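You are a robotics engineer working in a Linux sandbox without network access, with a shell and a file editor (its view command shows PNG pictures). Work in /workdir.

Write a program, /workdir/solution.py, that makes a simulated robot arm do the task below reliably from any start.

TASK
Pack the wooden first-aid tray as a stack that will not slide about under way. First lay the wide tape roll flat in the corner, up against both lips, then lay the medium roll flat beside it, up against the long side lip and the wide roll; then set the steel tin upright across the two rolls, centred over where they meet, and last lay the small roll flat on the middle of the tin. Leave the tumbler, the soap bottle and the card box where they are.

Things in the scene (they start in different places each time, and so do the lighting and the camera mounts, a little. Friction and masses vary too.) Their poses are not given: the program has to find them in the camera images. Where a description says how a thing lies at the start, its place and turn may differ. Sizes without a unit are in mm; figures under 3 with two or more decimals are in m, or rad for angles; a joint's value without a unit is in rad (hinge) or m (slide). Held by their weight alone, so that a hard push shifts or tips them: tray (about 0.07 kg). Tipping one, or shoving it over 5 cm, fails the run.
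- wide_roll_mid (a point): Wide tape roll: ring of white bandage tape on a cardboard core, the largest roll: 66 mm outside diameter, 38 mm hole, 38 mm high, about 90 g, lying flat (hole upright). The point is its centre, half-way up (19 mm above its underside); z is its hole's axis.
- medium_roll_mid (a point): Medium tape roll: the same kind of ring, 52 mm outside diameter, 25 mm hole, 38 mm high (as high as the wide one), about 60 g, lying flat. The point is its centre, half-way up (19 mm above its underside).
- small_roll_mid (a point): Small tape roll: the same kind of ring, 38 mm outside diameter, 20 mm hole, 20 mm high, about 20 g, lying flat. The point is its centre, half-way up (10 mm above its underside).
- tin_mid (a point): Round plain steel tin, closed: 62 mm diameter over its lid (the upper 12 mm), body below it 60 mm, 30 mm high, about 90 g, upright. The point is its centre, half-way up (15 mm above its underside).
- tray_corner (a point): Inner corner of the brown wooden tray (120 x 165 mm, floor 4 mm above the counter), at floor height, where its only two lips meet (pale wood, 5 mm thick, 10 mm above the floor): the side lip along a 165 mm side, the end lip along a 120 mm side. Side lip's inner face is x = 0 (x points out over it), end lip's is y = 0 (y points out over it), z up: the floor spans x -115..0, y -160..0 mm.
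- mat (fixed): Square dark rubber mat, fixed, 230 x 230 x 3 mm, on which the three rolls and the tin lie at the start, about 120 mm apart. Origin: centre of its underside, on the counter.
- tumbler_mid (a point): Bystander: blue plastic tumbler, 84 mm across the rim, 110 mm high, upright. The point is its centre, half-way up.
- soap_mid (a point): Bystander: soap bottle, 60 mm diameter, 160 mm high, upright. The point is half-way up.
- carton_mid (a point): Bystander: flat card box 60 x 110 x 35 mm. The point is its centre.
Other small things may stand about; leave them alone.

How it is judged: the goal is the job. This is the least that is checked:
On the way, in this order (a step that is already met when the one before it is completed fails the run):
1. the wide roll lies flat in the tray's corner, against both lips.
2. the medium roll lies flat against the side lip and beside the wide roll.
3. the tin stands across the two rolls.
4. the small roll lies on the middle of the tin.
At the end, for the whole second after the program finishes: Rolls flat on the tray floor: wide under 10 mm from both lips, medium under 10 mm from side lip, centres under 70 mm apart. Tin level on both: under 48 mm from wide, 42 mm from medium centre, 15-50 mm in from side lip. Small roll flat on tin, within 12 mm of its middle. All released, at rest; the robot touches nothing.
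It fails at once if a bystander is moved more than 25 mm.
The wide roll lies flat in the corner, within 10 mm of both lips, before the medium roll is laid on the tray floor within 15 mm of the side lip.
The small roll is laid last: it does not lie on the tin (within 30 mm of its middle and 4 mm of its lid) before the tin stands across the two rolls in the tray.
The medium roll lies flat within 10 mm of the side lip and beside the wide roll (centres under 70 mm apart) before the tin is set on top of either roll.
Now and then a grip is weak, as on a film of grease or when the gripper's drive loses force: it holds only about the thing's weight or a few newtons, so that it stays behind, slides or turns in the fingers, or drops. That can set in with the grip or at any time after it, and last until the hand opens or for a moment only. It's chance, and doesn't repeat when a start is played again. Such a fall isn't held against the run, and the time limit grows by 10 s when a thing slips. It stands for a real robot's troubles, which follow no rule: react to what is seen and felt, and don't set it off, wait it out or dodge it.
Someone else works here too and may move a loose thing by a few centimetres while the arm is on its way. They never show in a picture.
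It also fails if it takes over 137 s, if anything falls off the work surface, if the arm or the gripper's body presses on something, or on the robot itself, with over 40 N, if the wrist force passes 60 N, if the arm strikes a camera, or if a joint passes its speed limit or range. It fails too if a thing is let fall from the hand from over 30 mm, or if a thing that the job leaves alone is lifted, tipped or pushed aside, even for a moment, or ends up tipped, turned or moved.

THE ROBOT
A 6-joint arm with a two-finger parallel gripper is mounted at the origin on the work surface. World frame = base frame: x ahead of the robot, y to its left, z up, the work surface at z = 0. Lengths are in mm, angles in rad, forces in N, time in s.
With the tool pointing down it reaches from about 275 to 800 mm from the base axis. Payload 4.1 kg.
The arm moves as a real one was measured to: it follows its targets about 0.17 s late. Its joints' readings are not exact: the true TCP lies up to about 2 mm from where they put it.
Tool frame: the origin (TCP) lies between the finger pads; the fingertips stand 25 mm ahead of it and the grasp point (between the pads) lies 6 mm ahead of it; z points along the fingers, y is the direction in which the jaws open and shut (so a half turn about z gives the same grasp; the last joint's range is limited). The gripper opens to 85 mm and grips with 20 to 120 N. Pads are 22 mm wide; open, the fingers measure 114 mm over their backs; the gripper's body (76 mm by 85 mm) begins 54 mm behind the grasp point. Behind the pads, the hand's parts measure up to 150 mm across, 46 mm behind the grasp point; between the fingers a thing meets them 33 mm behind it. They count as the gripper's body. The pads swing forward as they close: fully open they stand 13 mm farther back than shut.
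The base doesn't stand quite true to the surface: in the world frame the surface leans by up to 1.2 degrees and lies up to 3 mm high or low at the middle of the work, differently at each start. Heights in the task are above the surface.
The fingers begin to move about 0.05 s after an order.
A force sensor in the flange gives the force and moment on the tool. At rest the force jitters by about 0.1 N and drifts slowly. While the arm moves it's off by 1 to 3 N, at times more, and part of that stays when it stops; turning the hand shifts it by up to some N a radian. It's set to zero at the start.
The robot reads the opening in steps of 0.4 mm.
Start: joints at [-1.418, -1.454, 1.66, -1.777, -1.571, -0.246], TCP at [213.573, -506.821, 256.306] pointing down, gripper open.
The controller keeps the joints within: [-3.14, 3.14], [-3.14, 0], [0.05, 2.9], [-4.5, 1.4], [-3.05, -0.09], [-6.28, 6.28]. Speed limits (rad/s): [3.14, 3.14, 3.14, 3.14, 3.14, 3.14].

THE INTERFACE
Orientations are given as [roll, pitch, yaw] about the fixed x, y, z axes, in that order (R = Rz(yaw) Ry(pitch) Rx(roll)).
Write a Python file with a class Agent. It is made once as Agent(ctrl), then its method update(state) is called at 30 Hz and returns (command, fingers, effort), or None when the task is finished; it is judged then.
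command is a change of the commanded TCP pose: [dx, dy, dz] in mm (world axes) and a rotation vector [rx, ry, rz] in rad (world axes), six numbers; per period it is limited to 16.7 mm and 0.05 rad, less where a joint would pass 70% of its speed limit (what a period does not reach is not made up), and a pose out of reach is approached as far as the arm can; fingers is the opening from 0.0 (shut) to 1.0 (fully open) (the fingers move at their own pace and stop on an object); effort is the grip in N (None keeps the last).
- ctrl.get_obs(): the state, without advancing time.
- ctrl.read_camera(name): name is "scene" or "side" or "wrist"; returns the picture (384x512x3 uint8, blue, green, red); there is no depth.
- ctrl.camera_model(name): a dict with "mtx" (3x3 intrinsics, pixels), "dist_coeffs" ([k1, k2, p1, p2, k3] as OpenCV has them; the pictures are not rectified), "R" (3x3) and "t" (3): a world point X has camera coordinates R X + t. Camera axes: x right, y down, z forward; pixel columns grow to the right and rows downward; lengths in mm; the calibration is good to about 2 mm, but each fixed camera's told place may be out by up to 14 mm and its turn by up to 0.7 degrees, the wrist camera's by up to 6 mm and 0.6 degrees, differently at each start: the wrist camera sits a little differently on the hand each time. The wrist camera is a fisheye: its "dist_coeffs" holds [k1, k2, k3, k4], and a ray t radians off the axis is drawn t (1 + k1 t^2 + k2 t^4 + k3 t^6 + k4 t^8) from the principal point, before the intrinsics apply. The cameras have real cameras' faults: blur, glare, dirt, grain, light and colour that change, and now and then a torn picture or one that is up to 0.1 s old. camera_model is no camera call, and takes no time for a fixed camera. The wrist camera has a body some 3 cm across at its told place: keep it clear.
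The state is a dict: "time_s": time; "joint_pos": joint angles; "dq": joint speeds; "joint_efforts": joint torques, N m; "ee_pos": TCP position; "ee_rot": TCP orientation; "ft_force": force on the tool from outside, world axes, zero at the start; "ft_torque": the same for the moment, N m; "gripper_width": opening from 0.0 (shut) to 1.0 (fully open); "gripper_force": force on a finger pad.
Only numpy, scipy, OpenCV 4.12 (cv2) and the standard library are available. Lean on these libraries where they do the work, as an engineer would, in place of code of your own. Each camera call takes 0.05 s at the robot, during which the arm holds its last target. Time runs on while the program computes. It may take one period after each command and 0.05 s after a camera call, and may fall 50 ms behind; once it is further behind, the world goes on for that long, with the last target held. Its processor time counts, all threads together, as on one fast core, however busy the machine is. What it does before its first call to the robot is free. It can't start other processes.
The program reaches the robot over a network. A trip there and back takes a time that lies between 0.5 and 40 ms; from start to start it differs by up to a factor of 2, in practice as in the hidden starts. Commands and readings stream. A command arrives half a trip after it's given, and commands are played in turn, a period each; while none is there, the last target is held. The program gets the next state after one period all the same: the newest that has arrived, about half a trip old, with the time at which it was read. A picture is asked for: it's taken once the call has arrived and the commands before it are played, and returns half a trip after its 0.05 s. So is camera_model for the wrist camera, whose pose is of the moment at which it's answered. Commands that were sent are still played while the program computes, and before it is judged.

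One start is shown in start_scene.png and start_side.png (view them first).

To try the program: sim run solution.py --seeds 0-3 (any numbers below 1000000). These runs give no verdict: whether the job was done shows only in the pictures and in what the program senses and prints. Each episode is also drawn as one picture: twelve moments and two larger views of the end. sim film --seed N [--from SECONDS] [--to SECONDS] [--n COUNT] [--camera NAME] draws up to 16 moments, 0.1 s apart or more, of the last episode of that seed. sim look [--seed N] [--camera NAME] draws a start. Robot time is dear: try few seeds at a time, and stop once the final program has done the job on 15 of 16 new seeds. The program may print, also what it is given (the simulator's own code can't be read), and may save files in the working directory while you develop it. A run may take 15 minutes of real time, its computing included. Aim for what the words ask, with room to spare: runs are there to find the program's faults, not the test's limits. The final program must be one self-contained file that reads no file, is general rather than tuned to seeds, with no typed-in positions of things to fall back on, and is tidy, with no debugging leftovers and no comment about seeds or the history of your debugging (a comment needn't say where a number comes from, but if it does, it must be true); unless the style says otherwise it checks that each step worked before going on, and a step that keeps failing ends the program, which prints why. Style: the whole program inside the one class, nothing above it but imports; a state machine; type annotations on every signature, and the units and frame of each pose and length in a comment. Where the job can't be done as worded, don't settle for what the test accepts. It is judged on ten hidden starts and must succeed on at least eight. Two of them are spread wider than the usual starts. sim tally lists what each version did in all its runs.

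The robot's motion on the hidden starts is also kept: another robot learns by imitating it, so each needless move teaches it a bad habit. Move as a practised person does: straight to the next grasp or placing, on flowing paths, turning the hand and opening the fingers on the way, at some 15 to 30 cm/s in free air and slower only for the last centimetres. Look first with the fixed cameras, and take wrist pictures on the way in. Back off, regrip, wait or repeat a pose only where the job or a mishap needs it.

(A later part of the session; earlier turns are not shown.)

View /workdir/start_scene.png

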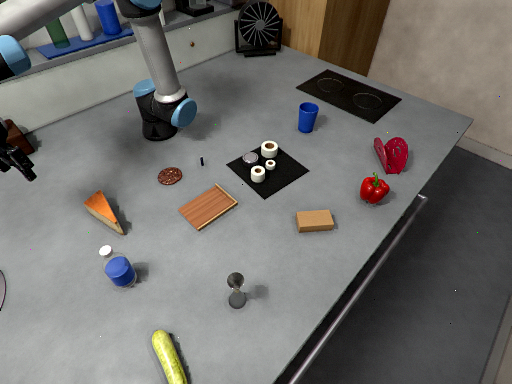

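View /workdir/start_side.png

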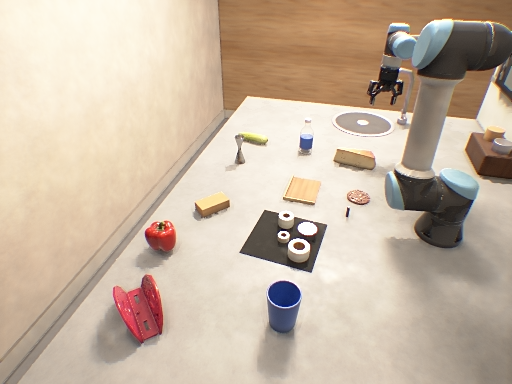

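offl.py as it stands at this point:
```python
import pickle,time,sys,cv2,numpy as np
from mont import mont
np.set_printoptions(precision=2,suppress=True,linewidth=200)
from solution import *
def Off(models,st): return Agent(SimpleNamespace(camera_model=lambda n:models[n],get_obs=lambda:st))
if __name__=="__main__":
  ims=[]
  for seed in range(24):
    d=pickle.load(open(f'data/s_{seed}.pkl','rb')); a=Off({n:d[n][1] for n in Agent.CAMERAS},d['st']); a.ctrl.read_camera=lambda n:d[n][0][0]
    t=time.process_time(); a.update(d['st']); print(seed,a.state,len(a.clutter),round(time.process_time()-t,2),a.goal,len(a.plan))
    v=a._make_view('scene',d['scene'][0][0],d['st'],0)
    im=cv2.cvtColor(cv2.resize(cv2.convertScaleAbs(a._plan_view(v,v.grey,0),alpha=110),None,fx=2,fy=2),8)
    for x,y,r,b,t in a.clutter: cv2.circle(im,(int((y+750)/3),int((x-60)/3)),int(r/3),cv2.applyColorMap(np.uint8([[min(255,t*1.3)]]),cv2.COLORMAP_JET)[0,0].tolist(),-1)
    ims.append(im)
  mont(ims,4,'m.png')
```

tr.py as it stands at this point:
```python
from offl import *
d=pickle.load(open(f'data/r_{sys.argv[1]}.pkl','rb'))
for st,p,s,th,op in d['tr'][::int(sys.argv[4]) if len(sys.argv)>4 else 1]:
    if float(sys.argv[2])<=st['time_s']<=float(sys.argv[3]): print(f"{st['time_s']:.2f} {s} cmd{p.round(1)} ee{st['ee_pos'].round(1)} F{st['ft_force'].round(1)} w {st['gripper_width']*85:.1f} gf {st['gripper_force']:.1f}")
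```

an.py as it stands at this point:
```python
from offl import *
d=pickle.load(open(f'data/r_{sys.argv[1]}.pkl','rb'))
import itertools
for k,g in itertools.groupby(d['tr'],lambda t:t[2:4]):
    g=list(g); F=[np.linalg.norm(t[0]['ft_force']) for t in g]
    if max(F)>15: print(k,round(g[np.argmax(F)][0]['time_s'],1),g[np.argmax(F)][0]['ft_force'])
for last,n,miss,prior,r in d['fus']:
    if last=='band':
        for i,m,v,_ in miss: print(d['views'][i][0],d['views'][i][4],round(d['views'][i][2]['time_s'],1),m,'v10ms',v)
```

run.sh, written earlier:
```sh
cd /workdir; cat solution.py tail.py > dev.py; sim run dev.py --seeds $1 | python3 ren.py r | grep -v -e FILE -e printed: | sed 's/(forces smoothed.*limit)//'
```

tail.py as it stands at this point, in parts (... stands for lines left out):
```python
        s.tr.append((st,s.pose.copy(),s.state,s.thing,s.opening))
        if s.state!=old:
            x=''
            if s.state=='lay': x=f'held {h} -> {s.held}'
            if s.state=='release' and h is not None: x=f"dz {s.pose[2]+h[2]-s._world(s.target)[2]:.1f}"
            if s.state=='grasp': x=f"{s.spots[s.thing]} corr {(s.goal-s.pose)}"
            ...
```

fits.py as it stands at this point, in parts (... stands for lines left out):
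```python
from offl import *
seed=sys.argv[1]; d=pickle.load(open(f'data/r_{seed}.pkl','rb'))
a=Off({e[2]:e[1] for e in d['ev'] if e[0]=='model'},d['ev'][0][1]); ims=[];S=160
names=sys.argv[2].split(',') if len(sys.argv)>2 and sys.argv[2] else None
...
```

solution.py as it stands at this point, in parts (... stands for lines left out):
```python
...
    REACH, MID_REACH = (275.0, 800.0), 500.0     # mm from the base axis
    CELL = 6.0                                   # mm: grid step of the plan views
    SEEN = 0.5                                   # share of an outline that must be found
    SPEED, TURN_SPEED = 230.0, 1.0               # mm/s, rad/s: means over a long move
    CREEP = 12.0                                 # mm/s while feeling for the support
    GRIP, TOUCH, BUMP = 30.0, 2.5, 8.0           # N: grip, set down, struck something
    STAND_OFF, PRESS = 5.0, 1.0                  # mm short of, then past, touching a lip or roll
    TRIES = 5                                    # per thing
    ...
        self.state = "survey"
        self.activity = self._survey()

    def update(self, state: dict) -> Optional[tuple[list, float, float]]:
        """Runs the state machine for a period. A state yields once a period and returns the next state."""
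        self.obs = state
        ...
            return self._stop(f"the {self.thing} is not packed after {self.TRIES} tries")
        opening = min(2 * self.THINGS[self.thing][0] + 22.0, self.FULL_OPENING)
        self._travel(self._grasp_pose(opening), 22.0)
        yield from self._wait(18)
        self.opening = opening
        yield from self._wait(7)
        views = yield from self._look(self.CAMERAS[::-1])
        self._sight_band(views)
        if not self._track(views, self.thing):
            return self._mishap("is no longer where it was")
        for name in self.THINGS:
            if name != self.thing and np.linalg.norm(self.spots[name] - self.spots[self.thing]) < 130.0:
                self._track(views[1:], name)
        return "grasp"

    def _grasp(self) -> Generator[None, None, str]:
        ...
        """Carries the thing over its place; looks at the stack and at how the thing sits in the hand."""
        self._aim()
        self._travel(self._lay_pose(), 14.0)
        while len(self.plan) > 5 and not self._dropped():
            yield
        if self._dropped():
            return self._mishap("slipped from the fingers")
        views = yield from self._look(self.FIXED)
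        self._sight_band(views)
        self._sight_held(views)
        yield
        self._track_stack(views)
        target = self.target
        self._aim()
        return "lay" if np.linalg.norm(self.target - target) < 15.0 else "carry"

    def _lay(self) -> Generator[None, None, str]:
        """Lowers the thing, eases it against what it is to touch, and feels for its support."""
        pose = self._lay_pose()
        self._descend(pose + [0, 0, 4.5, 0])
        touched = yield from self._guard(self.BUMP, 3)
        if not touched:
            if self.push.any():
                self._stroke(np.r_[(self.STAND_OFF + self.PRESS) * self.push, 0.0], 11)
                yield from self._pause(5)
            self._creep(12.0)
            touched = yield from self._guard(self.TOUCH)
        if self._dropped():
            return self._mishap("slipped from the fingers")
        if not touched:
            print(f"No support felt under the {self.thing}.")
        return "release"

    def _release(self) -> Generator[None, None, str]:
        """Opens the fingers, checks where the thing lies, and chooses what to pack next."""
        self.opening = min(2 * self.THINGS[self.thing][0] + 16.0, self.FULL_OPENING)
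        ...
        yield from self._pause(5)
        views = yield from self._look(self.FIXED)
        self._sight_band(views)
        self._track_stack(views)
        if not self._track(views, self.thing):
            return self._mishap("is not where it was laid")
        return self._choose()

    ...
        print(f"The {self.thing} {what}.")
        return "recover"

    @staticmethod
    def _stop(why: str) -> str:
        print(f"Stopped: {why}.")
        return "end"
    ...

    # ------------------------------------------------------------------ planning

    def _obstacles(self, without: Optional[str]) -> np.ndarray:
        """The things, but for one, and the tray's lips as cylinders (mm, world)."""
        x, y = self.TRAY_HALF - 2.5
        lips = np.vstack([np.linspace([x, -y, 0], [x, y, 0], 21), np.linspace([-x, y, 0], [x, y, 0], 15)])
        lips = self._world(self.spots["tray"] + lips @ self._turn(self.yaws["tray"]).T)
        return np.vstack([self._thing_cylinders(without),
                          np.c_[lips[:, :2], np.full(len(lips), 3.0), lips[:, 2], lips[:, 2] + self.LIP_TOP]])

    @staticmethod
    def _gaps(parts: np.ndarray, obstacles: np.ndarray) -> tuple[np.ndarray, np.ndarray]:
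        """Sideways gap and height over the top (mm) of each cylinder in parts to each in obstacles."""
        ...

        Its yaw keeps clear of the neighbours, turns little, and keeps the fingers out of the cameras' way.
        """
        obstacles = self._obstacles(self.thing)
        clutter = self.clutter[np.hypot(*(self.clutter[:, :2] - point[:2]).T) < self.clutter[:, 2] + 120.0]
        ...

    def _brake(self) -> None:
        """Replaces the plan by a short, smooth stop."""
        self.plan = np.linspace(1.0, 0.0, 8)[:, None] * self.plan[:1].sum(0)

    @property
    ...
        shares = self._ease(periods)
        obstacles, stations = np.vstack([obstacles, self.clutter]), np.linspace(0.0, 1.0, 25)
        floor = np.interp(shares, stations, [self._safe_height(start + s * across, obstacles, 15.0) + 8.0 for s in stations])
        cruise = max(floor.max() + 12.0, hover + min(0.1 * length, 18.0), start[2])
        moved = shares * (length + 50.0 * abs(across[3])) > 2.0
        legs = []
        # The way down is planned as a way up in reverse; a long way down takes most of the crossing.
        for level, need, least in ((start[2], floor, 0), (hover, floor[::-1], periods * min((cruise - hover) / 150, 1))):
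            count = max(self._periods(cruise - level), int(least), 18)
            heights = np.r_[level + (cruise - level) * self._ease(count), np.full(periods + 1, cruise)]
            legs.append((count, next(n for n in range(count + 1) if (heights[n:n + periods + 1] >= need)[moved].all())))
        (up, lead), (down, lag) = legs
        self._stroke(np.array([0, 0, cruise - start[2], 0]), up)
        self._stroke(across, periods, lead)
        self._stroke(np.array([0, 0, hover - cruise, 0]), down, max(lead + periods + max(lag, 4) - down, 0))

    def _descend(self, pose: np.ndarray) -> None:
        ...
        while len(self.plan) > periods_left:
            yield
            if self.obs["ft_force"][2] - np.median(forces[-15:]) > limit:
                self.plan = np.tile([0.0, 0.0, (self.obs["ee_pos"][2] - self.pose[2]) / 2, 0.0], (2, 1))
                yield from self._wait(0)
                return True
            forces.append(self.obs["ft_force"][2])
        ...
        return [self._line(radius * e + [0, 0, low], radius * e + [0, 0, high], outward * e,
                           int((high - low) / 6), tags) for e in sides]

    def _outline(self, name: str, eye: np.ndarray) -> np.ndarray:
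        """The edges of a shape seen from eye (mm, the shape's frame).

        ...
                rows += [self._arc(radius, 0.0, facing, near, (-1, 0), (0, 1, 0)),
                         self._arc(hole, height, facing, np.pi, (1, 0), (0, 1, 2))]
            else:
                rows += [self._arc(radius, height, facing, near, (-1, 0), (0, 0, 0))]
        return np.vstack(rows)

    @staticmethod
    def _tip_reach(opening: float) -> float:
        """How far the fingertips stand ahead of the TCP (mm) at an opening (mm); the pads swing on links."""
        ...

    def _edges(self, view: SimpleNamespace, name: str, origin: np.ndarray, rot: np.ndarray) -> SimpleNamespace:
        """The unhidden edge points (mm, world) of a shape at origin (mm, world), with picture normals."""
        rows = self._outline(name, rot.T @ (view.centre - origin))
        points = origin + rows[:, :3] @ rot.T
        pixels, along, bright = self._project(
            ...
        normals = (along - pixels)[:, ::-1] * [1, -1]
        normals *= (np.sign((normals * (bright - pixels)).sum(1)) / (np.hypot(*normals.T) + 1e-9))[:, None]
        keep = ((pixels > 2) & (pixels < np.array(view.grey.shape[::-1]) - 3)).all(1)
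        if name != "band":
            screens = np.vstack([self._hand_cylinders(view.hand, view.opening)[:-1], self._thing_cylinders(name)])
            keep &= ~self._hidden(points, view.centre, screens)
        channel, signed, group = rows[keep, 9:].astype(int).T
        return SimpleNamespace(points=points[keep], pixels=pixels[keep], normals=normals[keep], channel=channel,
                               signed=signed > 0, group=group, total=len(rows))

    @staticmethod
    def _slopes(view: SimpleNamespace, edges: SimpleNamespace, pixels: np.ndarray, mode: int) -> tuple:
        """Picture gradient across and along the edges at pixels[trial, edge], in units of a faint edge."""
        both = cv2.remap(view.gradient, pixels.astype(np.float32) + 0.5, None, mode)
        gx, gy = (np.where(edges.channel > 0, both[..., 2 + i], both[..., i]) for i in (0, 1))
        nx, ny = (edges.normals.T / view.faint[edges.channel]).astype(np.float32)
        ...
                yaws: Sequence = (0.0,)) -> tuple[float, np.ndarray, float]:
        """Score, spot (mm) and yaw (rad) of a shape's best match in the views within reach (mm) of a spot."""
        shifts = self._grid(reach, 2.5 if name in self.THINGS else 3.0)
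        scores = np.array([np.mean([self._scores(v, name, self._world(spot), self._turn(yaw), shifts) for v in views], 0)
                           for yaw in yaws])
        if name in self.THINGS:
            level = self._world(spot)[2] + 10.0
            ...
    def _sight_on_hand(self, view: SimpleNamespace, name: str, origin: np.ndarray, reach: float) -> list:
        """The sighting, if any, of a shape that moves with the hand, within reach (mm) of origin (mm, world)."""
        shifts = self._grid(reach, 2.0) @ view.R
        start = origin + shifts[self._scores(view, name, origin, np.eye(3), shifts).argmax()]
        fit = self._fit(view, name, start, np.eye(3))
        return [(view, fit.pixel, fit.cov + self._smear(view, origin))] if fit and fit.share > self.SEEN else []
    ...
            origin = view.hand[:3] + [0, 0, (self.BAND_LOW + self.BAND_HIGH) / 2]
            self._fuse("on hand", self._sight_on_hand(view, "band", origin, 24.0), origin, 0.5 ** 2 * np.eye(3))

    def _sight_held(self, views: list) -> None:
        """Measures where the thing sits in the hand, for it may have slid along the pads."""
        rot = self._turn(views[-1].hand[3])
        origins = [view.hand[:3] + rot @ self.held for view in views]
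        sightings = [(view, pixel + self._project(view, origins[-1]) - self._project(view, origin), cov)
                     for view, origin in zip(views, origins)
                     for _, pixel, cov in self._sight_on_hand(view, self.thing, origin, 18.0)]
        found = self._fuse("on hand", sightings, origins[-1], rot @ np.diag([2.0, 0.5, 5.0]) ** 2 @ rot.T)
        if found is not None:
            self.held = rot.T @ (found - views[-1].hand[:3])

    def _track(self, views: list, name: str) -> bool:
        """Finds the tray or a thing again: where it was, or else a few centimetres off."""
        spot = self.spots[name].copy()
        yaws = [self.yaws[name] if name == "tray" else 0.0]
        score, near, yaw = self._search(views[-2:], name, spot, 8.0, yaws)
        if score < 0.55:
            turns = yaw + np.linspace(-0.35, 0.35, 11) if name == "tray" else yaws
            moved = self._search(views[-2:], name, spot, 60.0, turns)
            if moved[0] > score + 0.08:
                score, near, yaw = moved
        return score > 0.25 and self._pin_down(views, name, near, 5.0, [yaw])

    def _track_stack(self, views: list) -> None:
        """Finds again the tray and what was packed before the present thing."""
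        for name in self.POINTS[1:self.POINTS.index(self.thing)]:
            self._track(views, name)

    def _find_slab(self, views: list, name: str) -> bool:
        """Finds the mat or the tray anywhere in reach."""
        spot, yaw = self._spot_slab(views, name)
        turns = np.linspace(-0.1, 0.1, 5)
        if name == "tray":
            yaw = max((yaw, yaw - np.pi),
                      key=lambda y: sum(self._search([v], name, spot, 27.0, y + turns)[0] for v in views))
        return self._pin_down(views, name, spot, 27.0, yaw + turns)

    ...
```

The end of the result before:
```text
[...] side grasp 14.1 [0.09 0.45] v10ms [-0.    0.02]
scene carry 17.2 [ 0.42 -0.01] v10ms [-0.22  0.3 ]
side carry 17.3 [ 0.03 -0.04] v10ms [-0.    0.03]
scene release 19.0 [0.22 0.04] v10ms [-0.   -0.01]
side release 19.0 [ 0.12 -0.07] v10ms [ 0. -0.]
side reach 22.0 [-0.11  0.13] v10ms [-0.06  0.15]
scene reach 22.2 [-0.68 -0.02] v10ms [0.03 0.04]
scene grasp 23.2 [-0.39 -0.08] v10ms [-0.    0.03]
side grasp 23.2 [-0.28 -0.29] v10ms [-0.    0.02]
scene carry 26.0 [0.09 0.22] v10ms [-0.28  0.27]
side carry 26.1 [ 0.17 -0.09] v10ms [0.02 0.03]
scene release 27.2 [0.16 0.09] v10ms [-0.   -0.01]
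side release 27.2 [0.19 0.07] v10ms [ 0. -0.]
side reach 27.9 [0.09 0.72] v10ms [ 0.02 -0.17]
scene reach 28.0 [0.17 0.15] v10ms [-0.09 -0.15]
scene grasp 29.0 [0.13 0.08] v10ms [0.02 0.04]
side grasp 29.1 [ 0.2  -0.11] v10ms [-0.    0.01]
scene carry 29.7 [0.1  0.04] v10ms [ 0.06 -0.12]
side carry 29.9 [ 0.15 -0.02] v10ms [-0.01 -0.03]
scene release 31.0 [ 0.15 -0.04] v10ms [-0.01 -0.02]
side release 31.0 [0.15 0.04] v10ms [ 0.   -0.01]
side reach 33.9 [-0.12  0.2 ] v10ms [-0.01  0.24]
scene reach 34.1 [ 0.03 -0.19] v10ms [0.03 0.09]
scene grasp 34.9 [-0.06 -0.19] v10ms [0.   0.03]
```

```bash
cd /workdir; cat > ed.py <<'E'
s=open('solution.py').read()
def rep(a,b,n=1):
    global s
    assert s.count(a)==n,(a,s.count(a)); s=s.replace(a,b)
def fn(name,new):
    global s
    import re
    a=s.index(f"    def {name}("); m=re.search(r"\n\n    (def |@|# ---)",s[a:]); b=a+m.start() if m else len(s.rstrip())
    s=s[:a]+new.strip('\n')+s[b:]
def save(): open('solution.py','w').write(s)
E
python3 - <<'E'
from ed import *
rep("GRIP, TOUCH, BUMP = 30.0, 2.5, 8.0 ","GRIP, TOUCH, BUMP = 22.0, 2.5, 6.0 ")
rep("CREEP = 12.0","CREEP = 10.0")
rep("    SPEED, TURN","    LIKELY, SURE = 0.2, 0.45                     # match scores: bears a belief out, overrules it\n    SPEED, TURN")
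rep("""                rows += [self._arc(radius, height, facing, near, (-1, 0), (0, 0, 0))]
""","""                rows += [self._arc(radius, height, facing, near, (-1, 0), (0, 0, 0))]
                if raised:  # on the mat the tin's foot is black on black
                    rows += [self._arc(radius - 1.0, 0.0, facing, near, (-1, 0), (0, 0, 0))]
""")
rep("def _outline(self, name: str, eye: np.ndarray)","def _outline(self, name: str, eye: np.ndarray, raised: bool)")
rep("rot.T @ (view.centre - origin))","rot.T @ (view.centre - origin), origin[2] > 25.0)")
rep("""        if name != "band":
            screens = np.vstack([self._hand_cylinders(view.hand, view.opening)[:-1], self._thing_cylinders(name)])
            keep &= ~self._hidden(points, view.centre, screens)
""","""        if name != "band":
            screens = [self._hand_cylinders(view.hand, view.opening)[:-1], self._thing_cylinders(name)]
            if name in self.THINGS:
                screens.append(self._lip_cylinders() - [0, 0, 1.0, 0, 1.0])
            if self.held is not None and name != self.thing:
                (x, y, z), (radius, _, height) = view.hand[:3] + [0, 0, self.held[2]], self.THINGS[self.thing]
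                screens.append([x, y, radius, z, z + height])
            if view.name == "wrist":  # it looks past the hand's body
                screens[0] = screens[0][screens[0][:, 2] < 10.0]
            keep &= ~self._hidden(points, view.centre, np.vstack(screens))
""")
fn("_obstacles",'''
    def _obstacles(self, without: Optional[str]) -> np.ndarray:
        """The things, but for one, and the tray's lips as cylinders (mm, world)."""
        return np.vstack([self._thing_cylinders(without), self._lip_cylinders()])
''')
rep('''    @staticmethod
    def _hidden''','''    def _lip_cylinders(self) -> np.ndarray:
        """The tray's lips as two rows of cylinders [x, y, radius, bottom, top] (mm, world)."""
        x, y = self.TRAY_HALF - 2.5
        lips = np.vstack([np.linspace([x, -y, 0], [x, y, 0], 21), np.linspace([-x, y, 0], [x, y, 0], 15)])
        lips = self._world(self.spots["tray"] + lips @ self._turn(self.yaws["tray"]).T)
        return np.c_[lips[:, :2], np.full(len(lips), 3.0), lips[:, 2], lips[:, 2] + self.LIP_TOP]

    @staticmethod
    def _hidden''')
fn("_scores",'''
    def _scores(self, views: list, name: str, origin: np.ndarray, rot: np.ndarray, shifts: np.ndarray) -> np.ndarray:
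        """How well (up to 1) a shape's outline matches the views at each shift from origin (mm, world)."""
        agreement, visible, total = np.zeros(len(shifts)), 0, 0
        for view in views:
            edges = self._edges(view, name, origin, rot)
            visible, total = visible + len(edges.points), total + edges.total
            if len(edges.points):
                pixels = self._project(view, edges.points.astype(np.float32) + shifts[:, None].astype(np.float32))
                across, along = self._slopes(view, edges, pixels, cv2.INTER_LINEAR)
                right_way = np.where(edges.signed, np.maximum(across, 0), across)
                agreement += np.maximum((right_way ** 2 - along ** 2) / (across ** 2 + along ** 2 + 1), -0.3).sum(1)
        return agreement / max(visible, 0.5 * total)
''')
rep("""np.array([np.mean([self._scores(v, name, self._world(spot), self._turn(yaw), shifts) for v in views], 0)
                           for yaw in yaws])""","np.array([self._scores(views, name, self._world(spot), self._turn(yaw), shifts) for yaw in yaws])")
rep("self._scores(view, name","self._scores([view], name")
fn("_track",'''
    def _track(self, views: list, name: str) -> bool:
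        """Finds the tray or a thing again, where it was or a few centimetres off; only a clear match moves it."""
        spot, fixed = self.spots[name].copy(), views[-2:]
        score, near, yaw = self._search(fixed, name, spot, 8.0, [self.yaws[name] * (name == "tray")])
        if score < self.SURE + 0.1:
            turns = np.linspace(-0.35, 0.35, 11) if name == "tray" else np.zeros(1)
            _, far, turned = self._search(fixed, name, spot, 60.0, yaw + turns)
            moved = self._search(fixed, name, far, 5.0, turned + turns[::2] / 7)
            if moved[0] > max(score + 0.1, self.SURE):
                score, near, yaw = moved
        if score > self.SURE:
            self._pin_down(views, name, near, 5.0, [yaw])
        return score > self.LIKELY
''')
fn("_track_stack",'''
    def _track_stack(self, views: list) -> None:
        """Finds again the tray and what was packed before the present thing, which moves with the tray."""
        was, was_yaw = self.spots["tray"] * [1, 1, 0], self.yaws["tray"]
        self._track(views, "tray")
        now, turn = self.spots["tray"] * [1, 1, 0], self._turn(self.yaws["tray"] - was_yaw)
        packed = self.POINTS[2:self.POINTS.index(self.thing)]
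        for name in packed if np.linalg.norm(now - was) > 4.0 else ():
            self._assume(name, now + turn @ (self.spots[name] - was))
        for name in packed:
            self._track(views, name)
''')
fn("_sight_held",'''
    def _sight_held(self, views: list) -> None:
        """Measures where the thing sits in the hand, for it may have slid along the pads."""
        rot = self._turn(views[-1].hand[3])
        slides = self._grid(20.0, 2.0)[:, [0, 2, 1]] * [0.5, 0, 1] @ rot.T
        scores = np.mean([self._scores([v], self.thing, v.hand[:3] + rot @ self.held, rot, slides) for v in views], 0)
        if scores.max() > max(scores[np.linalg.norm(slides, axis=1) < 3.0].max() + 0.1, 0.3):
            self.held = self.held + rot.T @ slides[scores.argmax()]
        origins = [view.hand[:3] + rot @ self.held for view in views]
        sightings = [(view, pixel + self._project(view, origins[-1]) - self._project(view, origin), cov)
                     for view, origin in zip(views, origins)
                     for _, pixel, cov in self._sight_on_hand(view, self.thing, origin, 2.0)]
        found = self._fuse("on hand", sightings, origins[-1], rot @ np.diag([1.2, 0.3, 1.0]) ** 2 @ rot.T)
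        if found is not None:
            self.held = rot.T @ (found - views[-1].hand[:3])
''')
rep("""        yield from self._wait(18)
        self.opening = opening
        yield from self._wait(7)
        views = yield from self._look(self.CAMERAS[::-1])
        self._sight_band(views)
""","""        yield from self._wait(24)
        self.opening = opening
        yield from self._wait(12)
        views = yield from self._look(self.CAMERAS[::-1])
        self._sight_band(views)
""")
rep("""                self._track(views[1:], name)
        return "grasp\"""","""                yield
                self._track(views[1:], name)
        return "grasp\"""")
rep("while len(self.plan) > 5 and","while len(self.plan) > 10 and")
rep("hover + min(0.1 * length, 18.0)","hover + min(0.15 * length, 20.0)")
rep("int(least), 18)","int(least), 20)");rep("max(lag, 4)","max(lag, 9)")
rep("self.target - target) < 15.0","self.target - target) < 50.0")
fn("_lay",'''
    def _lay(self) -> Generator[None, None, str]:
        """Lowers the thing, eases it against what it is to touch, and feels for its support."""
        pose = self._lay_pose()
        self._descend(pose + [0, 0, 4.5, 0])
        touched = yield from self._guard(self.BUMP, 3)
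        if not touched:
            if self.push.any():
                self._stroke(np.r_[(self.STAND_OFF + self.PRESS) * self.push, 0.0], 11)
                yield from self._pause(4)
            self._creep(12.0)
            touched = yield from self._guard(self.TOUCH)
        if self._dropped():
            return self._mishap("slipped from the fingers")
        if not touched or abs(self.goal[2] - pose[2]) > 5.0:
            return self._mishap("did not touch down at the expected height")
        return "release"
''')
rep("""        if not self._track(views, self.thing):
            return self._mishap("is not where it was laid")
        return self._choose()""","""        self._track(views, self.thing)
        return self._choose()""")
rep("""                self.plan = np.tile([0.0, 0.0, (self.obs["ee_pos"][2] - self.pose[2]) / 2, 0.0], (2, 1))
                yield from self._wait(0)
""","""                self.plan = np.tile([0.0, 0.0, (self.obs["ee_pos"][2] - self.pose[2]) / 2, 0.0], (2, 1))
""")
rep("self.plan = np.linspace(1.0, 0.0, 8)[:, None] * self.plan[:1].sum(0)","""if len(self.plan) > 2:
            self.plan = np.linspace(1.0, 0.0, 8)[:, None] * self.plan[0]""")
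save()
t=open('tail.py').read()
t=t.replace("    def update(","""    def _track(s,V,n):
        b=s.spots[n].copy(); s.sc=[]; r=super()._track(V,n); s.tk.append((s.obs['time_s'],s.state,s.thing,n,r,s.sc,s.spots[n]-b)); s.sc=[]; return r
    def _search(s,V,*a):
        r=super()._search(V,*a)
        if len(V)>1: s.sc.append(round(r[0],2))
        return r
    def update(""").replace("s.tr=[];","s.tr=[]; s.tk=[]; s.sc=[];").replace("tr=s.tr,","tr=s.tr,tk=s.tk,").replace("held {h} -> {s.held}","held {s.held}")
open('tail.py','w').write(t)
E
cat > tk.py <<'E'
from offl import *
for seed in sys.argv[1:]:
  d=pickle.load(open(f'data/r_{seed}.pkl','rb')); last=None; print('\nseed',seed,end='')
  for t,st,th,n,r,sc,dl in d['tk']:
    if (st,th)!=last: print(f'\n{t:.1f} {st} {th[:3]}:',end=' '); last=(st,th)
    print(f"{n[:3]}{'' if r else '!'}{sc}{np.linalg.norm(dl):.1f}",end=' ')
E
bash run.sh 0-3; python3 tk.py 0 1 2 3
```

```text
seed 0: ran (33.97 s, 0.75 s of it while the program computed)
  peaks : {'wrist_N': 14.54, 'joint_speed': 0.28}
    4.6 grasp wide roll [451.6 213.7   3.3] corr [  2.7   0.1 -54.    0. ]
    7.7 lay wide roll held [  0.6   0.  -33.7]
    8.7 release wide roll dz -0.3
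    11.7 grasp medium roll [477.1 368.    3.1] corr [ -0.1  -0.3 -53.9   0. ]
    15.7 lay medium roll held [  0.4  -0.1 -36.7]
    17.0 release medium roll dz -0.6
    20.0 grasp tin [381.8 276.6   2.8] corr [  0.2   0.2 -58.1   0. ]
    23.5 lay tin held [  0.3  -0.  -24.6]
    24.5 release tin dz -1.2
    27.3 grasp small roll [543.8 248.7   2.9] corr [ -0.   -0.1 -50.2   0. ]
    30.5 lay small roll held [  0.1  -0.  -29. ]
    31.4 release small roll dz -0.9
    The tray is packed.
    END {'wid': array([-32.8, -35.7,   3.4]), 'med': array([-26.4, -92.3,   3.7]), 'tin': array([-29.1, -66.8,  41.6]), 'sma': array([-28.8, -67.6,  71.6])}
seed 1: ran (35.48 s, 2.42 s of it while the program computed)
  peaks : {'wrist_N': 10.97, 'joint_speed': 0.19}
    3.4 grasp wide roll [ 601.1 -167.9    3. ] corr [ -3.5   0.5 -53.5   0. ]
    7.2 lay wide roll held [  1.   -0.  -34.3]
    The wide roll did not touch down at the expected height.
    8.9 recover wide roll 
    12.6 grasp medium roll [572.8 -85.    3.2] corr [ -0.    0.1 -54.7   0. ]
    15.7 lay medium roll held [  0.2   0.  -37.1]
    17.1 release medium roll dz -1.9
    19.5 grasp tin [657.6 -54.4   2.2] corr [  0.1  -0.1 -58.1   0. ]
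    22.6 lay tin held [ -0.    0.  -25.1]
    23.7 release tin dz -2.9
    26.1 grasp small roll [523.2   1.4   3. ] corr [  0.1   0.3 -51.    0. ]
    28.9 lay small roll held [  0.5  -0.  -29.4]
    The small roll did not touch down at the expected height.
    30.3 recover small roll 
    Stopped: the small roll is nowhere to be seen lying flat.
    END {'wid': array([-33.6, -34.6,   3.5]), 'med': array([-26.7, -91.5,   3.8]), 'tin': array([-31.5, -67.5,  42. ])}
seed 2: ran (37.14 s, 0.62 s of it while the program computed)
  peaks : {'wrist_N': 15.61, 'joint_speed': 0.24}; upsets: ['tray was moved 19 mm at 7.0 s']
    4.2 grasp wide roll [513.6 121.2   3.3] corr [ -3.4  -5.9 -54.6   0. ]
    7.9 lay wide roll held [ -0.    0.1 -35. ]
    9.3 release wide roll dz -1.3
    12.8 grasp medium roll [455.3 264.5   3.1] corr [  0.3  -0.2 -52.6   0. ]
    17.1 lay medium roll held [  0.6  -0.  -36.7]
    18.4 release medium roll dz -0.3
    21.8 grasp tin [585.7 200.2   2.8] corr [  0.2   0.4 -58.4   0. ]
    25.9 lay tin held [  0.8  -0.  -24.3]
    26.9 release tin dz -1.3
    30.1 grasp small roll [402.6 160.3   3. ] corr [  0.2   0.2 -49.4   0. ]
    33.8 lay small roll held [  1.   -0.1 -28.8]
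    34.7 release small roll dz -0.2
    The tray is packed.
    END {'wid': array([-33.6, -34.1,   4.8]), 'med': array([-26.7, -91.9,   4.3]), 'tin': array([-28.4, -65.2,  42.2]), 'sma': array([-28.4, -65.1,  72.7])}
seed 3: ran (37.43 s, 0.79 s of it while the program computed)
  peaks : {'wrist_N': 12.78, 'joint_speed': 0.22}; upsets: ['tray was moved 25 mm at 5.6 s']
    2.5 grasp wide roll [ 435.1 -325.     2.7] corr [ -4.   -7.8 -63.9   0. ]
    7.2 lay wide roll held [  0.2   0.1 -36.4]
    8.6 release wide roll dz -0.3
    12.3 grasp medium roll [ 590.6 -222.7    3.5] corr [ -0.3   0.2 -51.4   0. ]
    16.2 lay medium roll held [ -0.    0.1 -37.7]
    17.6 release medium roll dz -0.9
    21.4 grasp tin [ 534.9 -311.5    2.9] corr [  0.1   0.5 -56.9   0. ]
    25.8 lay tin held [ -0.    0.1 -25.1]
    26.7 release tin dz -0.9
    30.1 grasp small roll [ 500.4 -196.4    3.2] corr [ -0.    0.  -48.1   0. ]
    34.0 lay small roll held [ -0.1   0.  -29.2]
    34.9 release small roll dz -0.2
    The tray is packed.
    END {'wid': array([-34.5, -35. ,   4. ]), 'med': array([-28.5, -91.1,   4.1]), 'tin': array([-30.3, -65.7,  41.9]), 'sma': array([-29.7, -65.6,  72.1])}
seed 0 drawn, picture: /workdir/pics/film_37_0.png
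seed 1 drawn, picture: /workdir/pics/film_37_1.png
seed 2 drawn, picture: /workdir/pics/film_37_2.png
seed 3 drawn, picture: /workdir/pics/film_37_3.png
4 run

seed 0
4.5 reach wid: wid[0.92]0.6 tin[0.75]0.3 sma[0.92]0.1 
7.7 carry wid: tra[0.76]0.5 
9.1 release wid: tra[0.74]1.6 wid[0.77]1.8 
11.8 reach med: med[0.8]0.2 
15.7 carry med: tra[0.71]0.8 wid[0.8]0.2 
17.4 release med: tra[0.68]1.6 wid[0.71]1.3 med[0.88]1.7 
20.0 reach tin: tin[0.78]0.4 
23.5 carry tin: tra[0.71]0.1 wid[0.74]0.4 med[0.68]0.8 
24.8 release tin: tra[0.7]0.4 wid[0.54, 0.54, 0.54]0.9 med[0.33, 0.33, 0.33]0.0 tin[0.5, 0.5, 0.5]1.2 
27.4 reach sma: sma[0.91]0.1 
30.5 carry sma: tra[0.69]0.3 wid[0.76]0.2 med[0.47, 0.47, 0.47]0.7 tin[0.52, 0.52, 0.52]1.1 
31.8 release sma: tra[0.69]0.1 wid[0.71]0.2 med[0.45, 0.45, 0.45]0.3 tin[0.41, 0.42, 0.32]0.0 sma[0.8]0.6 
32.5 finish sma: tra[0.71]0.3 wid[0.76]0.2 med[0.46, 0.46, 0.5]0.3 tin[0.49, 0.49, 0.49]0.8 sma[0.73]0.3 
seed 1
3.3 reach wid: wid[0.97]0.5 med[0.94]0.3 tin[0.82]0.2 
7.2 carry wid: tra[0.88]0.3 
10.0 recover wid: tra[0.74]3.0 med[0.96]0.5 tin[0.89]0.1 sma[0.92]0.1 
12.5 reach med: med[0.95]0.1 tin[0.82]0.2 sma[0.92]0.6 
15.7 carry med: tra[0.87]0.3 wid[0.81]0.3 
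17.4 release med: tra[0.83]1.5 wid[0.71]1.3 med[0.66]2.0 
19.5 reach tin: tin[0.83]0.1 
22.6 carry tin: tra[0.84]0.4 wid[0.69]0.2 med[0.41, 0.41, 0.41]0.0 
24.0 release tin: tra[0.83]0.4 wid[0.49, 0.49, 0.51]0.5 med[0.31, 0.31, 0.3]0.0 tin[0.58]2.5 
26.1 reach sma: sma[0.91]0.4 
28.9 carry sma: tra[0.81]0.2 wid[0.46, 0.46, 0.46]0.7 med[0.31, 0.31, 0.31]0.0 tin[0.49, 0.49, 0.48]3.1 
31.1 recover sma: tra[0.8]0.1 wid[0.49, 0.49, 0.47]0.4 med[0.28, 0.28, 0.28]0.0 tin[0.44, 0.44, 0.44]0.0 tra[0.81]0.0 wid[0.49, 0.49, 0.49]0.1 med[0.28, 0.28, 0.28]0.0 tin[0.45, 0.45, 0.45]0.0 tra[0.81]0.3 wid[0.47, 0.47, 0.46]0.1 med[0.28, 0.28, 0.22]0.0 tin[0.44, 0.44, 0.44]0.0 tra[0.82]0.1 wid[0.47, 0.47, 0.46]0.2 med[0.29, 0.29, 0.23]0.0 tin[0.45, 0.45, 0.45]2.2 
seed 2
4.2 reach wid: wid[0.98]0.5 tin[0.76]0.2 sma[0.93]0.2 
7.9 carry wid: tra[0.53, 0.86, 0.86]19.3 
9.6 release wid: tra[0.8]4.6 wid[0.83]2.6 
12.8 reach med: med[0.93]0.1 sma[0.82]0.4 
17.1 carry med: tra[0.85]0.3 wid[0.88]0.1 
18.7 release med: tra[0.82]1.9 wid[0.81]1.6 med[0.53, 0.53, 0.53]0.9 
21.9 reach tin: tin[0.74]0.2 
25.9 carry tin: tra[0.81]0.1 wid[0.8]0.1 med[0.61]1.4 
27.2 release tin: tra[0.82]0.3 wid[0.81]0.7 med[0.28, 0.28, 0.28]0.0 tin[0.37, 0.46, 0.35]0.0 
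30.2 reach sma: sma[0.94]0.3 
33.8 carry sma: tra[0.83]0.1 wid[0.82]0.3 med[0.35, 0.35, 0.36]0.0 tin[0.51, 0.51, 0.51]1.6 
35.0 release sma: tra[0.83]0.3 wid[0.8]0.3 med[0.35, 0.35, 0.34]0.0 tin[0.57]0.5 sma[0.79]2.6 
35.7 finish sma: tra[0.84]0.0 wid[0.8]0.2 med[0.33, 0.33, 0.32]0.0 tin[0.61]0.5 sma[0.72]2.5 
seed 3
2.5 reach wid: wid[0.96]0.2 tin[0.81]0.1 
7.2 carry wid: tra[0.31, 0.63, 0.66]25.3 
8.9 release wid: tra[0.66]3.5 wid[0.56]2.5 
12.2 reach med: med[0.96]0.1 tin[0.74]0.2 sma[0.93]0.2 
16.2 carry med: tra[0.69]0.6 wid[0.73]0.5 
17.9 release med: tra[0.61]2.4 wid[0.63]1.7 med[0.71]1.7 
21.3 reach tin: tin[0.77]0.4 sma[0.93]0.2 
25.8 carry tin: tra[0.67]0.1 wid[0.59]0.2 med[0.65]0.2 
27.1 release tin: tra[0.65]0.3 wid[0.41, 0.41, 0.39]0.0 med[0.41, 0.41, 0.35]0.0 tin[0.59]0.7 
30.2 reach sma: sma[0.94]0.1 
34.0 carry sma: tra[0.67]0.2 wid[0.55]2.0 med[0.41, 0.41, 0.39]0.0 tin[0.59]0.6 
35.2 release sma: tra[0.66]0.2 wid[0.5, 0.5, 0.5]0.5 med[0.41, 0.41, 0.35]0.0 tin[0.6]0.3 sma[0.49, 0.49, 0.5]1.2 
36.0 finish sma: tra[0.68]0.1 wid[0.58]0.3 med[0.41, 0.41, 0.35]0.0 tin[0.62]0.3 sma[0.69]0.9
```

View /workdir/pics/film_37_1.png

```bash
cd /workdir; python3 tr.py 1 7.7 9.1; python3 tr.py 1 29.4 30.5; python3 an.py 1; python3 -c "
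import pickle
for s in range(4):
  print(pickle.load(open(f'data/r_{s}.pkl','rb'))['belief'][:21].round(3).tolist())"
```

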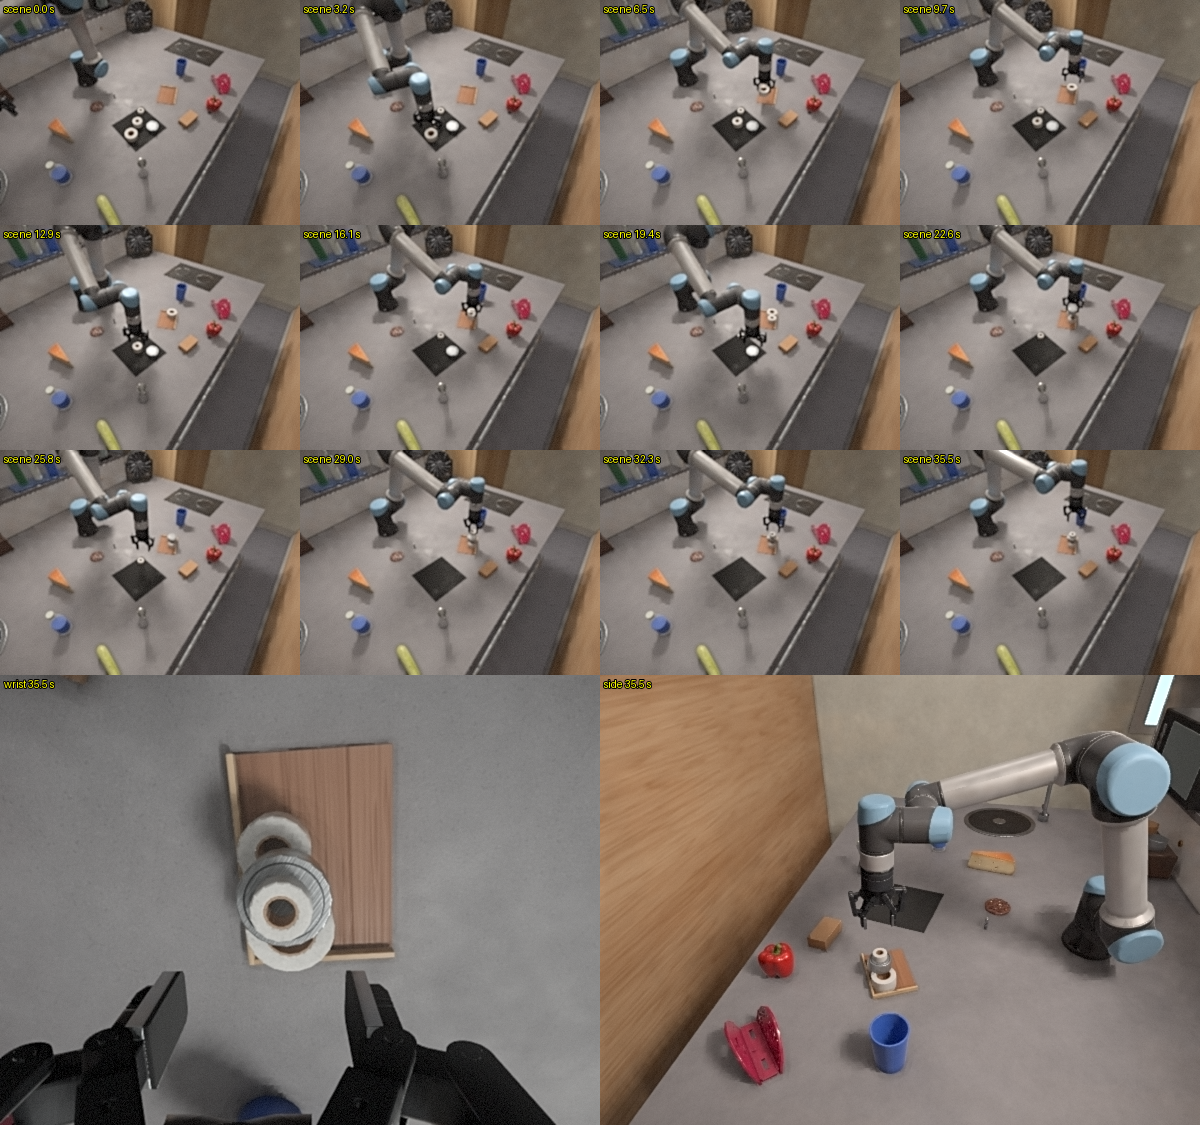

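```text
7.72 lay cmd[564.1 277.1  42.5  -1.2] ee[562.5 272.8  47.1] F[ 0.4 -0.3 -0.7] w 63.9 gf 11.9
7.76 lay cmd[564.5 278.2  42.2  -1.2] ee[562.6 273.1  45.9] F[ 0.2 -0.9 -0.1] w 63.9 gf 11.9
7.79 lay cmd[564.8 279.1  41.9  -1.2] ee[562.8 273.6  45. ] F[-0.3 -0.6 -0.2] w 63.9 gf 11.9
7.83 lay cmd[565.1 279.9  41.5  -1.2] ee[563.  274.3  44.3] F[-0.3  0.5  0.1] w 63.9 gf 11.9
7.86 lay cmd[565.2 280.4  41.2  -1.2] ee[563.3 275.1  43.7] F[-0.1 -0.1 -0.8] w 63.9 gf 11.9
7.89 lay cmd[565.3 280.6  40.9  -1.2] ee[563.6 275.9  43.3] F[ 0.1 -0.2 -0.9] w 63.9 gf 11.9
7.92 lay cmd[565.3 280.6  40.5  -1.2] ee[563.9 276.8  42.8] F[-0.2 -0.5 -0.4] w 63.9 gf 11.9
7.96 lay cmd[565.3 280.6  40.2  -1.2] ee[564.2 277.6  42.4] F[ 0.4 -0.3 -0.4] w 63.9 gf 11.9
7.99 lay cmd[565.3 280.6  39.9  -1.2] ee[564.5 278.4  42.1] F[ 0.3 -0.1  0.1] w 63.9 gf 11.9
8.03 lay cmd[565.3 280.6  39.5  -1.2] ee[564.7 279.   41.7] F[ 0.   0.3 -0.5] w 63.9 gf 11.9
8.06 lay cmd[565.3 280.6  39.2  -1.2] ee[564.9 279.5  41.3] F[-0.3  0.4 -0.3] w 63.9 gf 11.9
8.09 lay cmd[565.3 280.6  38.9  -1.2] ee[565.  279.8  41. ] F[ 0.  -0.2 -0.3] w 63.9 gf 11.9
8.12 lay cmd[565.3 280.6  38.5  -1.2] ee[565.1 280.   40.6] F[ 0.5 -0.2 -0.4] w 63.9 gf 11.9
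8.16 lay cmd[565.3 280.6  38.2  -1.2] ee[565.1 280.2  40.3] F[ 0.5 -0.  -0.5] w 63.9 gf 11.9
8.19 lay cmd[565.3 280.6  37.9  -1.2] ee[565.2 280.3  39.9] F[ 0.   0.2 -0.5] w 63.9 gf 11.9
8.22 lay cmd[565.3 280.6  37.5  -1.2] ee[565.2 280.4  39.6] F[-0.2 -0.2 -0.3] w 63.9 gf 11.9
8.26 lay cmd[565.3 280.6  37.2  -1.2] ee[565.2 280.4  39.3] F[-0.1 -0.3 -0.5] w 63.9 gf 11.9
8.29 lay cmd[565.3 280.6  36.9  -1.2] ee[565.2 280.5  38.9] F[-0.4  0.  -0.1] w 63.9 gf 11.9
8.32 lay cmd[565.3 280.6  36.5  -1.2] ee[565.2 280.5  38.6] F[-0.1 -0.  -0.4] w 63.9 gf 11.9
8.36 lay cmd[565.3 280.6  36.2  -1.2] ee[565.2 280.5  38.3] F[-0.  -0.5 -0.5] w 63.9 gf 11.9
8.39 lay cmd[565.3 280.6  35.9  -1.2] ee[565.2 280.5  37.9] F[ 0.2 -0.1  1. ] w 63.9 gf 12.0
8.43 lay cmd[565.3 280.6  35.5  -1.2] ee[565.3 280.6  37.7] F[-0.5 -0.3  1.5] w 63.9 gf 11.9
8.46 lay cmd[565.3 280.6  35.2  -1.2] ee[565.3 280.6  37.4] F[-0.6 -0.2  1.4] w 63.9 gf 11.9
8.49 lay cmd[565.3 280.6  34.9  -1.2] ee[565.3 280.6  37.1] F[-0.3 -0.   1.3] w 63.9 gf 11.9
8.53 lay cmd[565.3 280.6  34.5  -1.2] ee[565.3 280.6  36.7] F[-0.7 -0.1  1.3] w 63.9 gf 11.9
8.56 lay cmd[565.3 280.6  34.2  -1.2] ee[565.3 280.6  36.4] F[-0.7 -0.3  1.4] w 63.9 gf 11.9
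8.59 lay cmd[565.3 280.6  33.9  -1.2] ee[565.3 280.6  36.1] F[-0.6 -0.   1.4] w 63.9 gf 11.9
8.62 lay cmd[565.3 280.6  33.5  -1.2] ee[565.3 280.6  35.7] F[-0.4 -0.1  1.5] w 63.9 gf 11.9
8.66 lay cmd[565.3 280.6  33.2  -1.2] ee[565.3 280.6  35.4] F[-0.9 -0.1  1.3] w 63.9 gf 11.9
8.69 lay cmd[565.3 280.6  32.9  -1.2] ee[565.3 280.6  35.1] F[-0.8 -0.3  1.3] w 63.9 gf 11.9
8.72 lay cmd[565.3 280.6  32.5  -1.2] ee[565.3 280.6  34.7] F[-0.5 -0.1  1.3] w 63.9 gf 11.9
8.76 lay cmd[565.3 280.6  32.2  -1.2] ee[565.3 280.6  34.4] F[-0.4 -0.1  1.5] w 63.9 gf 11.9
8.79 lay cmd[565.3 280.6  31.9  -1.2] ee[565.3 280.6  34.1] F[-0.4  0.2  1.4] w 63.9 gf 11.9
8.82 lay cmd[565.3 280.6  31.5  -1.2] ee[565.3 280.6  33.7] F[-0.6 -0.3  1.5] w 63.9 gf 11.9
8.86 lay cmd[565.3 280.6  31.2  -1.2] ee[565.3 280.6  33.4] F[-0.7 -0.3  1.6] w 63.9 gf 11.9
8.89 recover cmd[565.3 280.6  31.2  -1.2] ee[565.3 280.6  33.1] F[-0.6 -0.4  1.4] w 63.9 gf 11.9
8.93 recover cmd[565.3 280.6  31.2  -1.2] ee[565.3 280.6  32.7] F[-2.7 -0.2  9.5] w 63.6 gf 25.0
8.96 recover cmd[565.3 280.6  31.2  -1.2] ee[565.4 280.6  32.7] F[-3.2 -0.4 11.4] w 63.6 gf 24.8
8.99 recover cmd[565.3 280.6  31.2  -1.2] ee[565.4 280.6  32.4] F[-0.   0.2  0.2] w 67.2 gf 0.0
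9.03 recover cmd[565.3 280.6  31.2  -1.2] ee[565.4 280.6  32. ] F[ 0.  -0.1 -0.1] w 71.6 gf 0.0
9.06 recover cmd[565.3 280.6  31.2  -1.2] ee[565.3 280.6  31.7] F[0.1 0.  0. ] w 76.3 gf 0.0
9.09 recover cmd[565.3 280.6  31.8  -1.2] ee[565.3 280.6  31.5] F[0.  0.  0.1] w 80.7 gf 0.0
29.43 lay cmd[585.3 253.4 101.7  -1.2] ee[585.3 253.5 104.5] F[-0.1  0.2  0.2] w 35.6 gf 22.0
29.46 lay cmd[585.3 253.4 101.4  -1.2] ee[585.3 253.4 103.9] F[0.3 0.1 0.3] w 35.6 gf 22.0
29.49 lay cmd[585.3 253.4 101.1  -1.2] ee[585.3 253.4 103.5] F[0.1 0.1 0.1] w 35.6 gf 22.0
29.52 lay cmd[585.3 253.4 100.7  -1.2] ee[585.3 253.4 103.1] F[0.  0.2 0.1] w 35.6 gf 22.0
29.56 lay cmd[585.3 253.4 100.4  -1.2] ee[585.3 253.4 102.7] F[0.8 0.3 0.3] w 35.6 gf 22.0
29.59 lay cmd[585.3 253.4 100.1  -1.2] ee[585.3 253.4 102.3] F[0.7 0.1 0.2] w 35.6 gf 22.0
29.62 lay cmd[585.3 253.4  99.7  -1.2] ee[585.3 253.4 101.9] F[0.3 0.1 0.2] w 35.6 gf 22.0
29.66 lay cmd[585.3 253.4  99.4  -1.2] ee[585.3 253.4 101.6] F[0.6 0.2 0.2] w 35.6 gf 22.0
29.69 lay cmd[585.3 253.4  99.1  -1.2] ee[585.3 253.4 101.2] F[ 0.3  0.3 -0. ] w 35.6 gf 22.0
29.73 lay cmd[585.3 253.4  98.7  -1.2] ee[585.3 253.4 100.9] F[0.2 0.2 0.2] w 35.6 gf 22.0
29.76 lay cmd[585.3 253.4  98.4  -1.2] ee[585.3 253.4 100.6] F[-0.  -0.  -0.1] w 35.6 gf 22.0
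29.79 lay cmd[585.3 253.4  98.1  -1.2] ee[585.3 253.4 100.2] F[-0.   0.2  0.1] w 35.6 gf 22.9
29.82 lay cmd[585.3 253.4  97.7  -1.2] ee[585.3 253.4  99.9] F[0.1 0.2 1.9] w 35.6 gf 23.2
29.86 lay cmd[585.3 253.4  97.4  -1.2] ee[585.4 253.4  99.7] F[0.1 0.2 1.9] w 36.0 gf 10.4
29.89 lay cmd[585.3 253.4  97.1  -1.2] ee[585.4 253.4  99.3] F[ 0.2 -0.1  0.8] w 36.0 gf 3.2
29.93 lay cmd[585.3 253.4  96.7  -1.2] ee[585.4 253.4  99. ] F[ 0.1 -0.1  0.7] w 36.3 gf 2.6
29.96 lay cmd[585.3 253.4  96.4  -1.2] ee[585.3 253.4  98.6] F[0.5 0.3 0.3] w 36.3 gf 2.2
29.99 lay cmd[585.3 253.4  96.1  -1.2] ee[585.4 253.4  98.3] F[0.3 0.3 0.4] w 36.3 gf 2.0
30.02 lay cmd[585.3 253.4  95.7  -1.2] ee[585.4 253.4  97.9] F[ 0.2 -0.1  0.6] w 36.3 gf 2.0
30.06 lay cmd[585.3 253.4  95.4  -1.2] ee[585.4 253.4  97.6] F[0.2 0.1 0.9] w 36.3 gf 2.0
30.09 lay cmd[585.3 253.4  95.1  -1.2] ee[585.3 253.4  97.3] F[-0.   0.2  0.6] w 36.3 gf 1.9
30.12 lay cmd[585.3 253.4  94.7  -1.2] ee[585.4 253.4  96.9] F[0.2 0.3 0.8] w 36.3 gf 1.9
30.16 lay cmd[585.3 253.4  94.4  -1.2] ee[585.3 253.4  96.6] F[-0.2  0.1  0.5] w 36.3 gf 2.0
30.19 lay cmd[585.3 253.4  94.1  -1.2] ee[585.4 253.4  96.3] F[-0.2  0.2  0.5] w 36.3 gf 1.9
30.23 lay cmd[585.3 253.4  93.7  -1.2] ee[585.3 253.4  95.9] F[0.3 0.2 0.5] w 36.3 gf 1.9
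30.26 lay cmd[585.3 253.4  93.4  -1.2] ee[585.4 253.4  95.6] F[-0.4  0.2  2.2] w 36.3 gf 3.0
30.29 recover cmd[585.3 253.4  94.4  -1.2] ee[585.5 253.4  95.4] F[ 0.  -0.   7.4] w 36.3 gf 3.7
30.32 recover cmd[585.3 253.4  95.4  -1.2] ee[585.6 253.4  95.4] F[-0.1  0.4  8.8] w 36.3 gf 4.5
30.36 recover cmd[585.3 253.4  95.4  -1.2] ee[585.7 253.5  95.3] F[ 0.4  0.7 10.2] w 37.1 gf 5.0
30.39 recover cmd[585.3 253.4  95.4  -1.2] ee[585.8 253.5  95.1] F[1.1 0.8 1.6] w 40.3 gf 0.6
30.43 recover cmd[585.3 253.4  95.4  -1.2] ee[585.5 253.4  94.8] F[ 0.7  0.1 -0.3] w 45.0 gf 0.0
30.46 recover cmd[585.3 253.4  95.4  -1.2] ee[585.3 253.4  94.7] F[ 0.3  0.4 -0.1] w 50.1 gf 0.0
30.49 recover cmd[585.3 253.4  95.9  -1.2] ee[585.3 253.4  94.8] F[ 0.6  0.5 -0.3] w 54.9 gf 0.0
side reach 3.2 [-1.25  0.2 ] v10ms [-0.11  0.12]
scene reach 3.3 [-0.25  0.19] v10ms [0.09 0.07]
scene grasp 4.4 [ 0.23 -0.04] v10ms [0.01 0.04]
side grasp 4.4 [-0.12  0.12] v10ms [-0.    0.01]
scene carry 7.0 [-0.46 -0.45] v10ms [0.11 0.02]
side carry 7.2 [-0.03 -0.12] v10ms [-0.02  0.19]
side reach 12.4 [-0.35  0.06] v10ms [0.02 0.06]
scene reach 12.5 [-0.1  -0.08] v10ms [-0.04  0.19]
scene grasp 13.6 [ 0.07 -0.01] v10ms [0.01 0.03]
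side grasp 13.6 [-0.   -0.11] v10ms [-0.    0.01]
scene carry 15.5 [-0.23 -0.17] v10ms [ 0.21 -0.05]
side carry 15.6 [ 0.25 -0.16] v10ms [-0.04  0.16]
scene release 17.4 [-0.12 -0.15] v10ms [ 0.   -0.01]
side release 17.4 [ 0.07 -0.27] v10ms [-0.   -0.01]
side reach 19.4 [-0.08  0.1 ] v10ms [ 0.01 -0.02]
scene reach 19.5 [-0.17 -0.02] v10ms [-0.04  0.13]
scene grasp 20.5 [-0.07 -0.  ] v10ms [0.   0.03]
side grasp 20.6 [-0.06 -0.05] v10ms [-0.    0.01]
scene carry 22.5 [-0.13 -0.06] v10ms [ 0.1  -0.08]
side carry 22.6 [-0.13 -0.01] v10ms [0.   0.16]
scene release 24.0 [-0.06 -0.14] v10ms [ 0.   -0.01]
side release 24.0 [-0.02 -0.11] v10ms [-0.   -0.01]
side reach 26.0 [-0.16  0.1 ] v10ms [0.07 0.06]
scene reach 26.1 [0.03 0.01] v10ms [-0.06  0.19]
scene grasp 27.0 [ 0.04 -0.14] v10ms [0.   0.03]
side grasp 27.1 [ 0.05 -0.  ] v10ms [-0.    0.02]
scene carry 28.7 [-0.17 -0.07] v10ms [ 0.27 -0.03]
side carry 28.8 [ 0.64 -0.84] v10ms [-0.07  0.17]
[3.931, 5.997, 11.484, 0.006, 0.003, -0.002, -1.288, -2.873, -7.295, -0.008, 0.0, -0.008, -1.758, -2.37, 0.074, -0.002, 0.001, -0.0, 0.543, 0.001, 0.011]
[-5.484, -1.721, 2.555, -0.003, -0.001, -0.007, -0.35, 0.418, -2.408, -0.001, 0.003, -0.003, 2.336, -1.028, 0.159, -0.001, -0.002, -0.0, 0.419, -0.018, 0.001]
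[0.957, 5.651, -6.076, 0.006, 0.0, -0.005, 3.758, -0.866, 2.195, -0.004, -0.008, 0.006, -2.279, -2.523, -0.027, -0.002, 0.001, -0.0, -3.31, -0.002, 0.013]
[-2.034, 7.016, -7.076, -0.008, -0.003, -0.008, 2.685, -4.328, 12.371, 0.008, -0.0, 0.001, -0.587, 0.123, -0.024, 0.0, 0.0, 0.0, -5.624, 0.01, 0.004]
```

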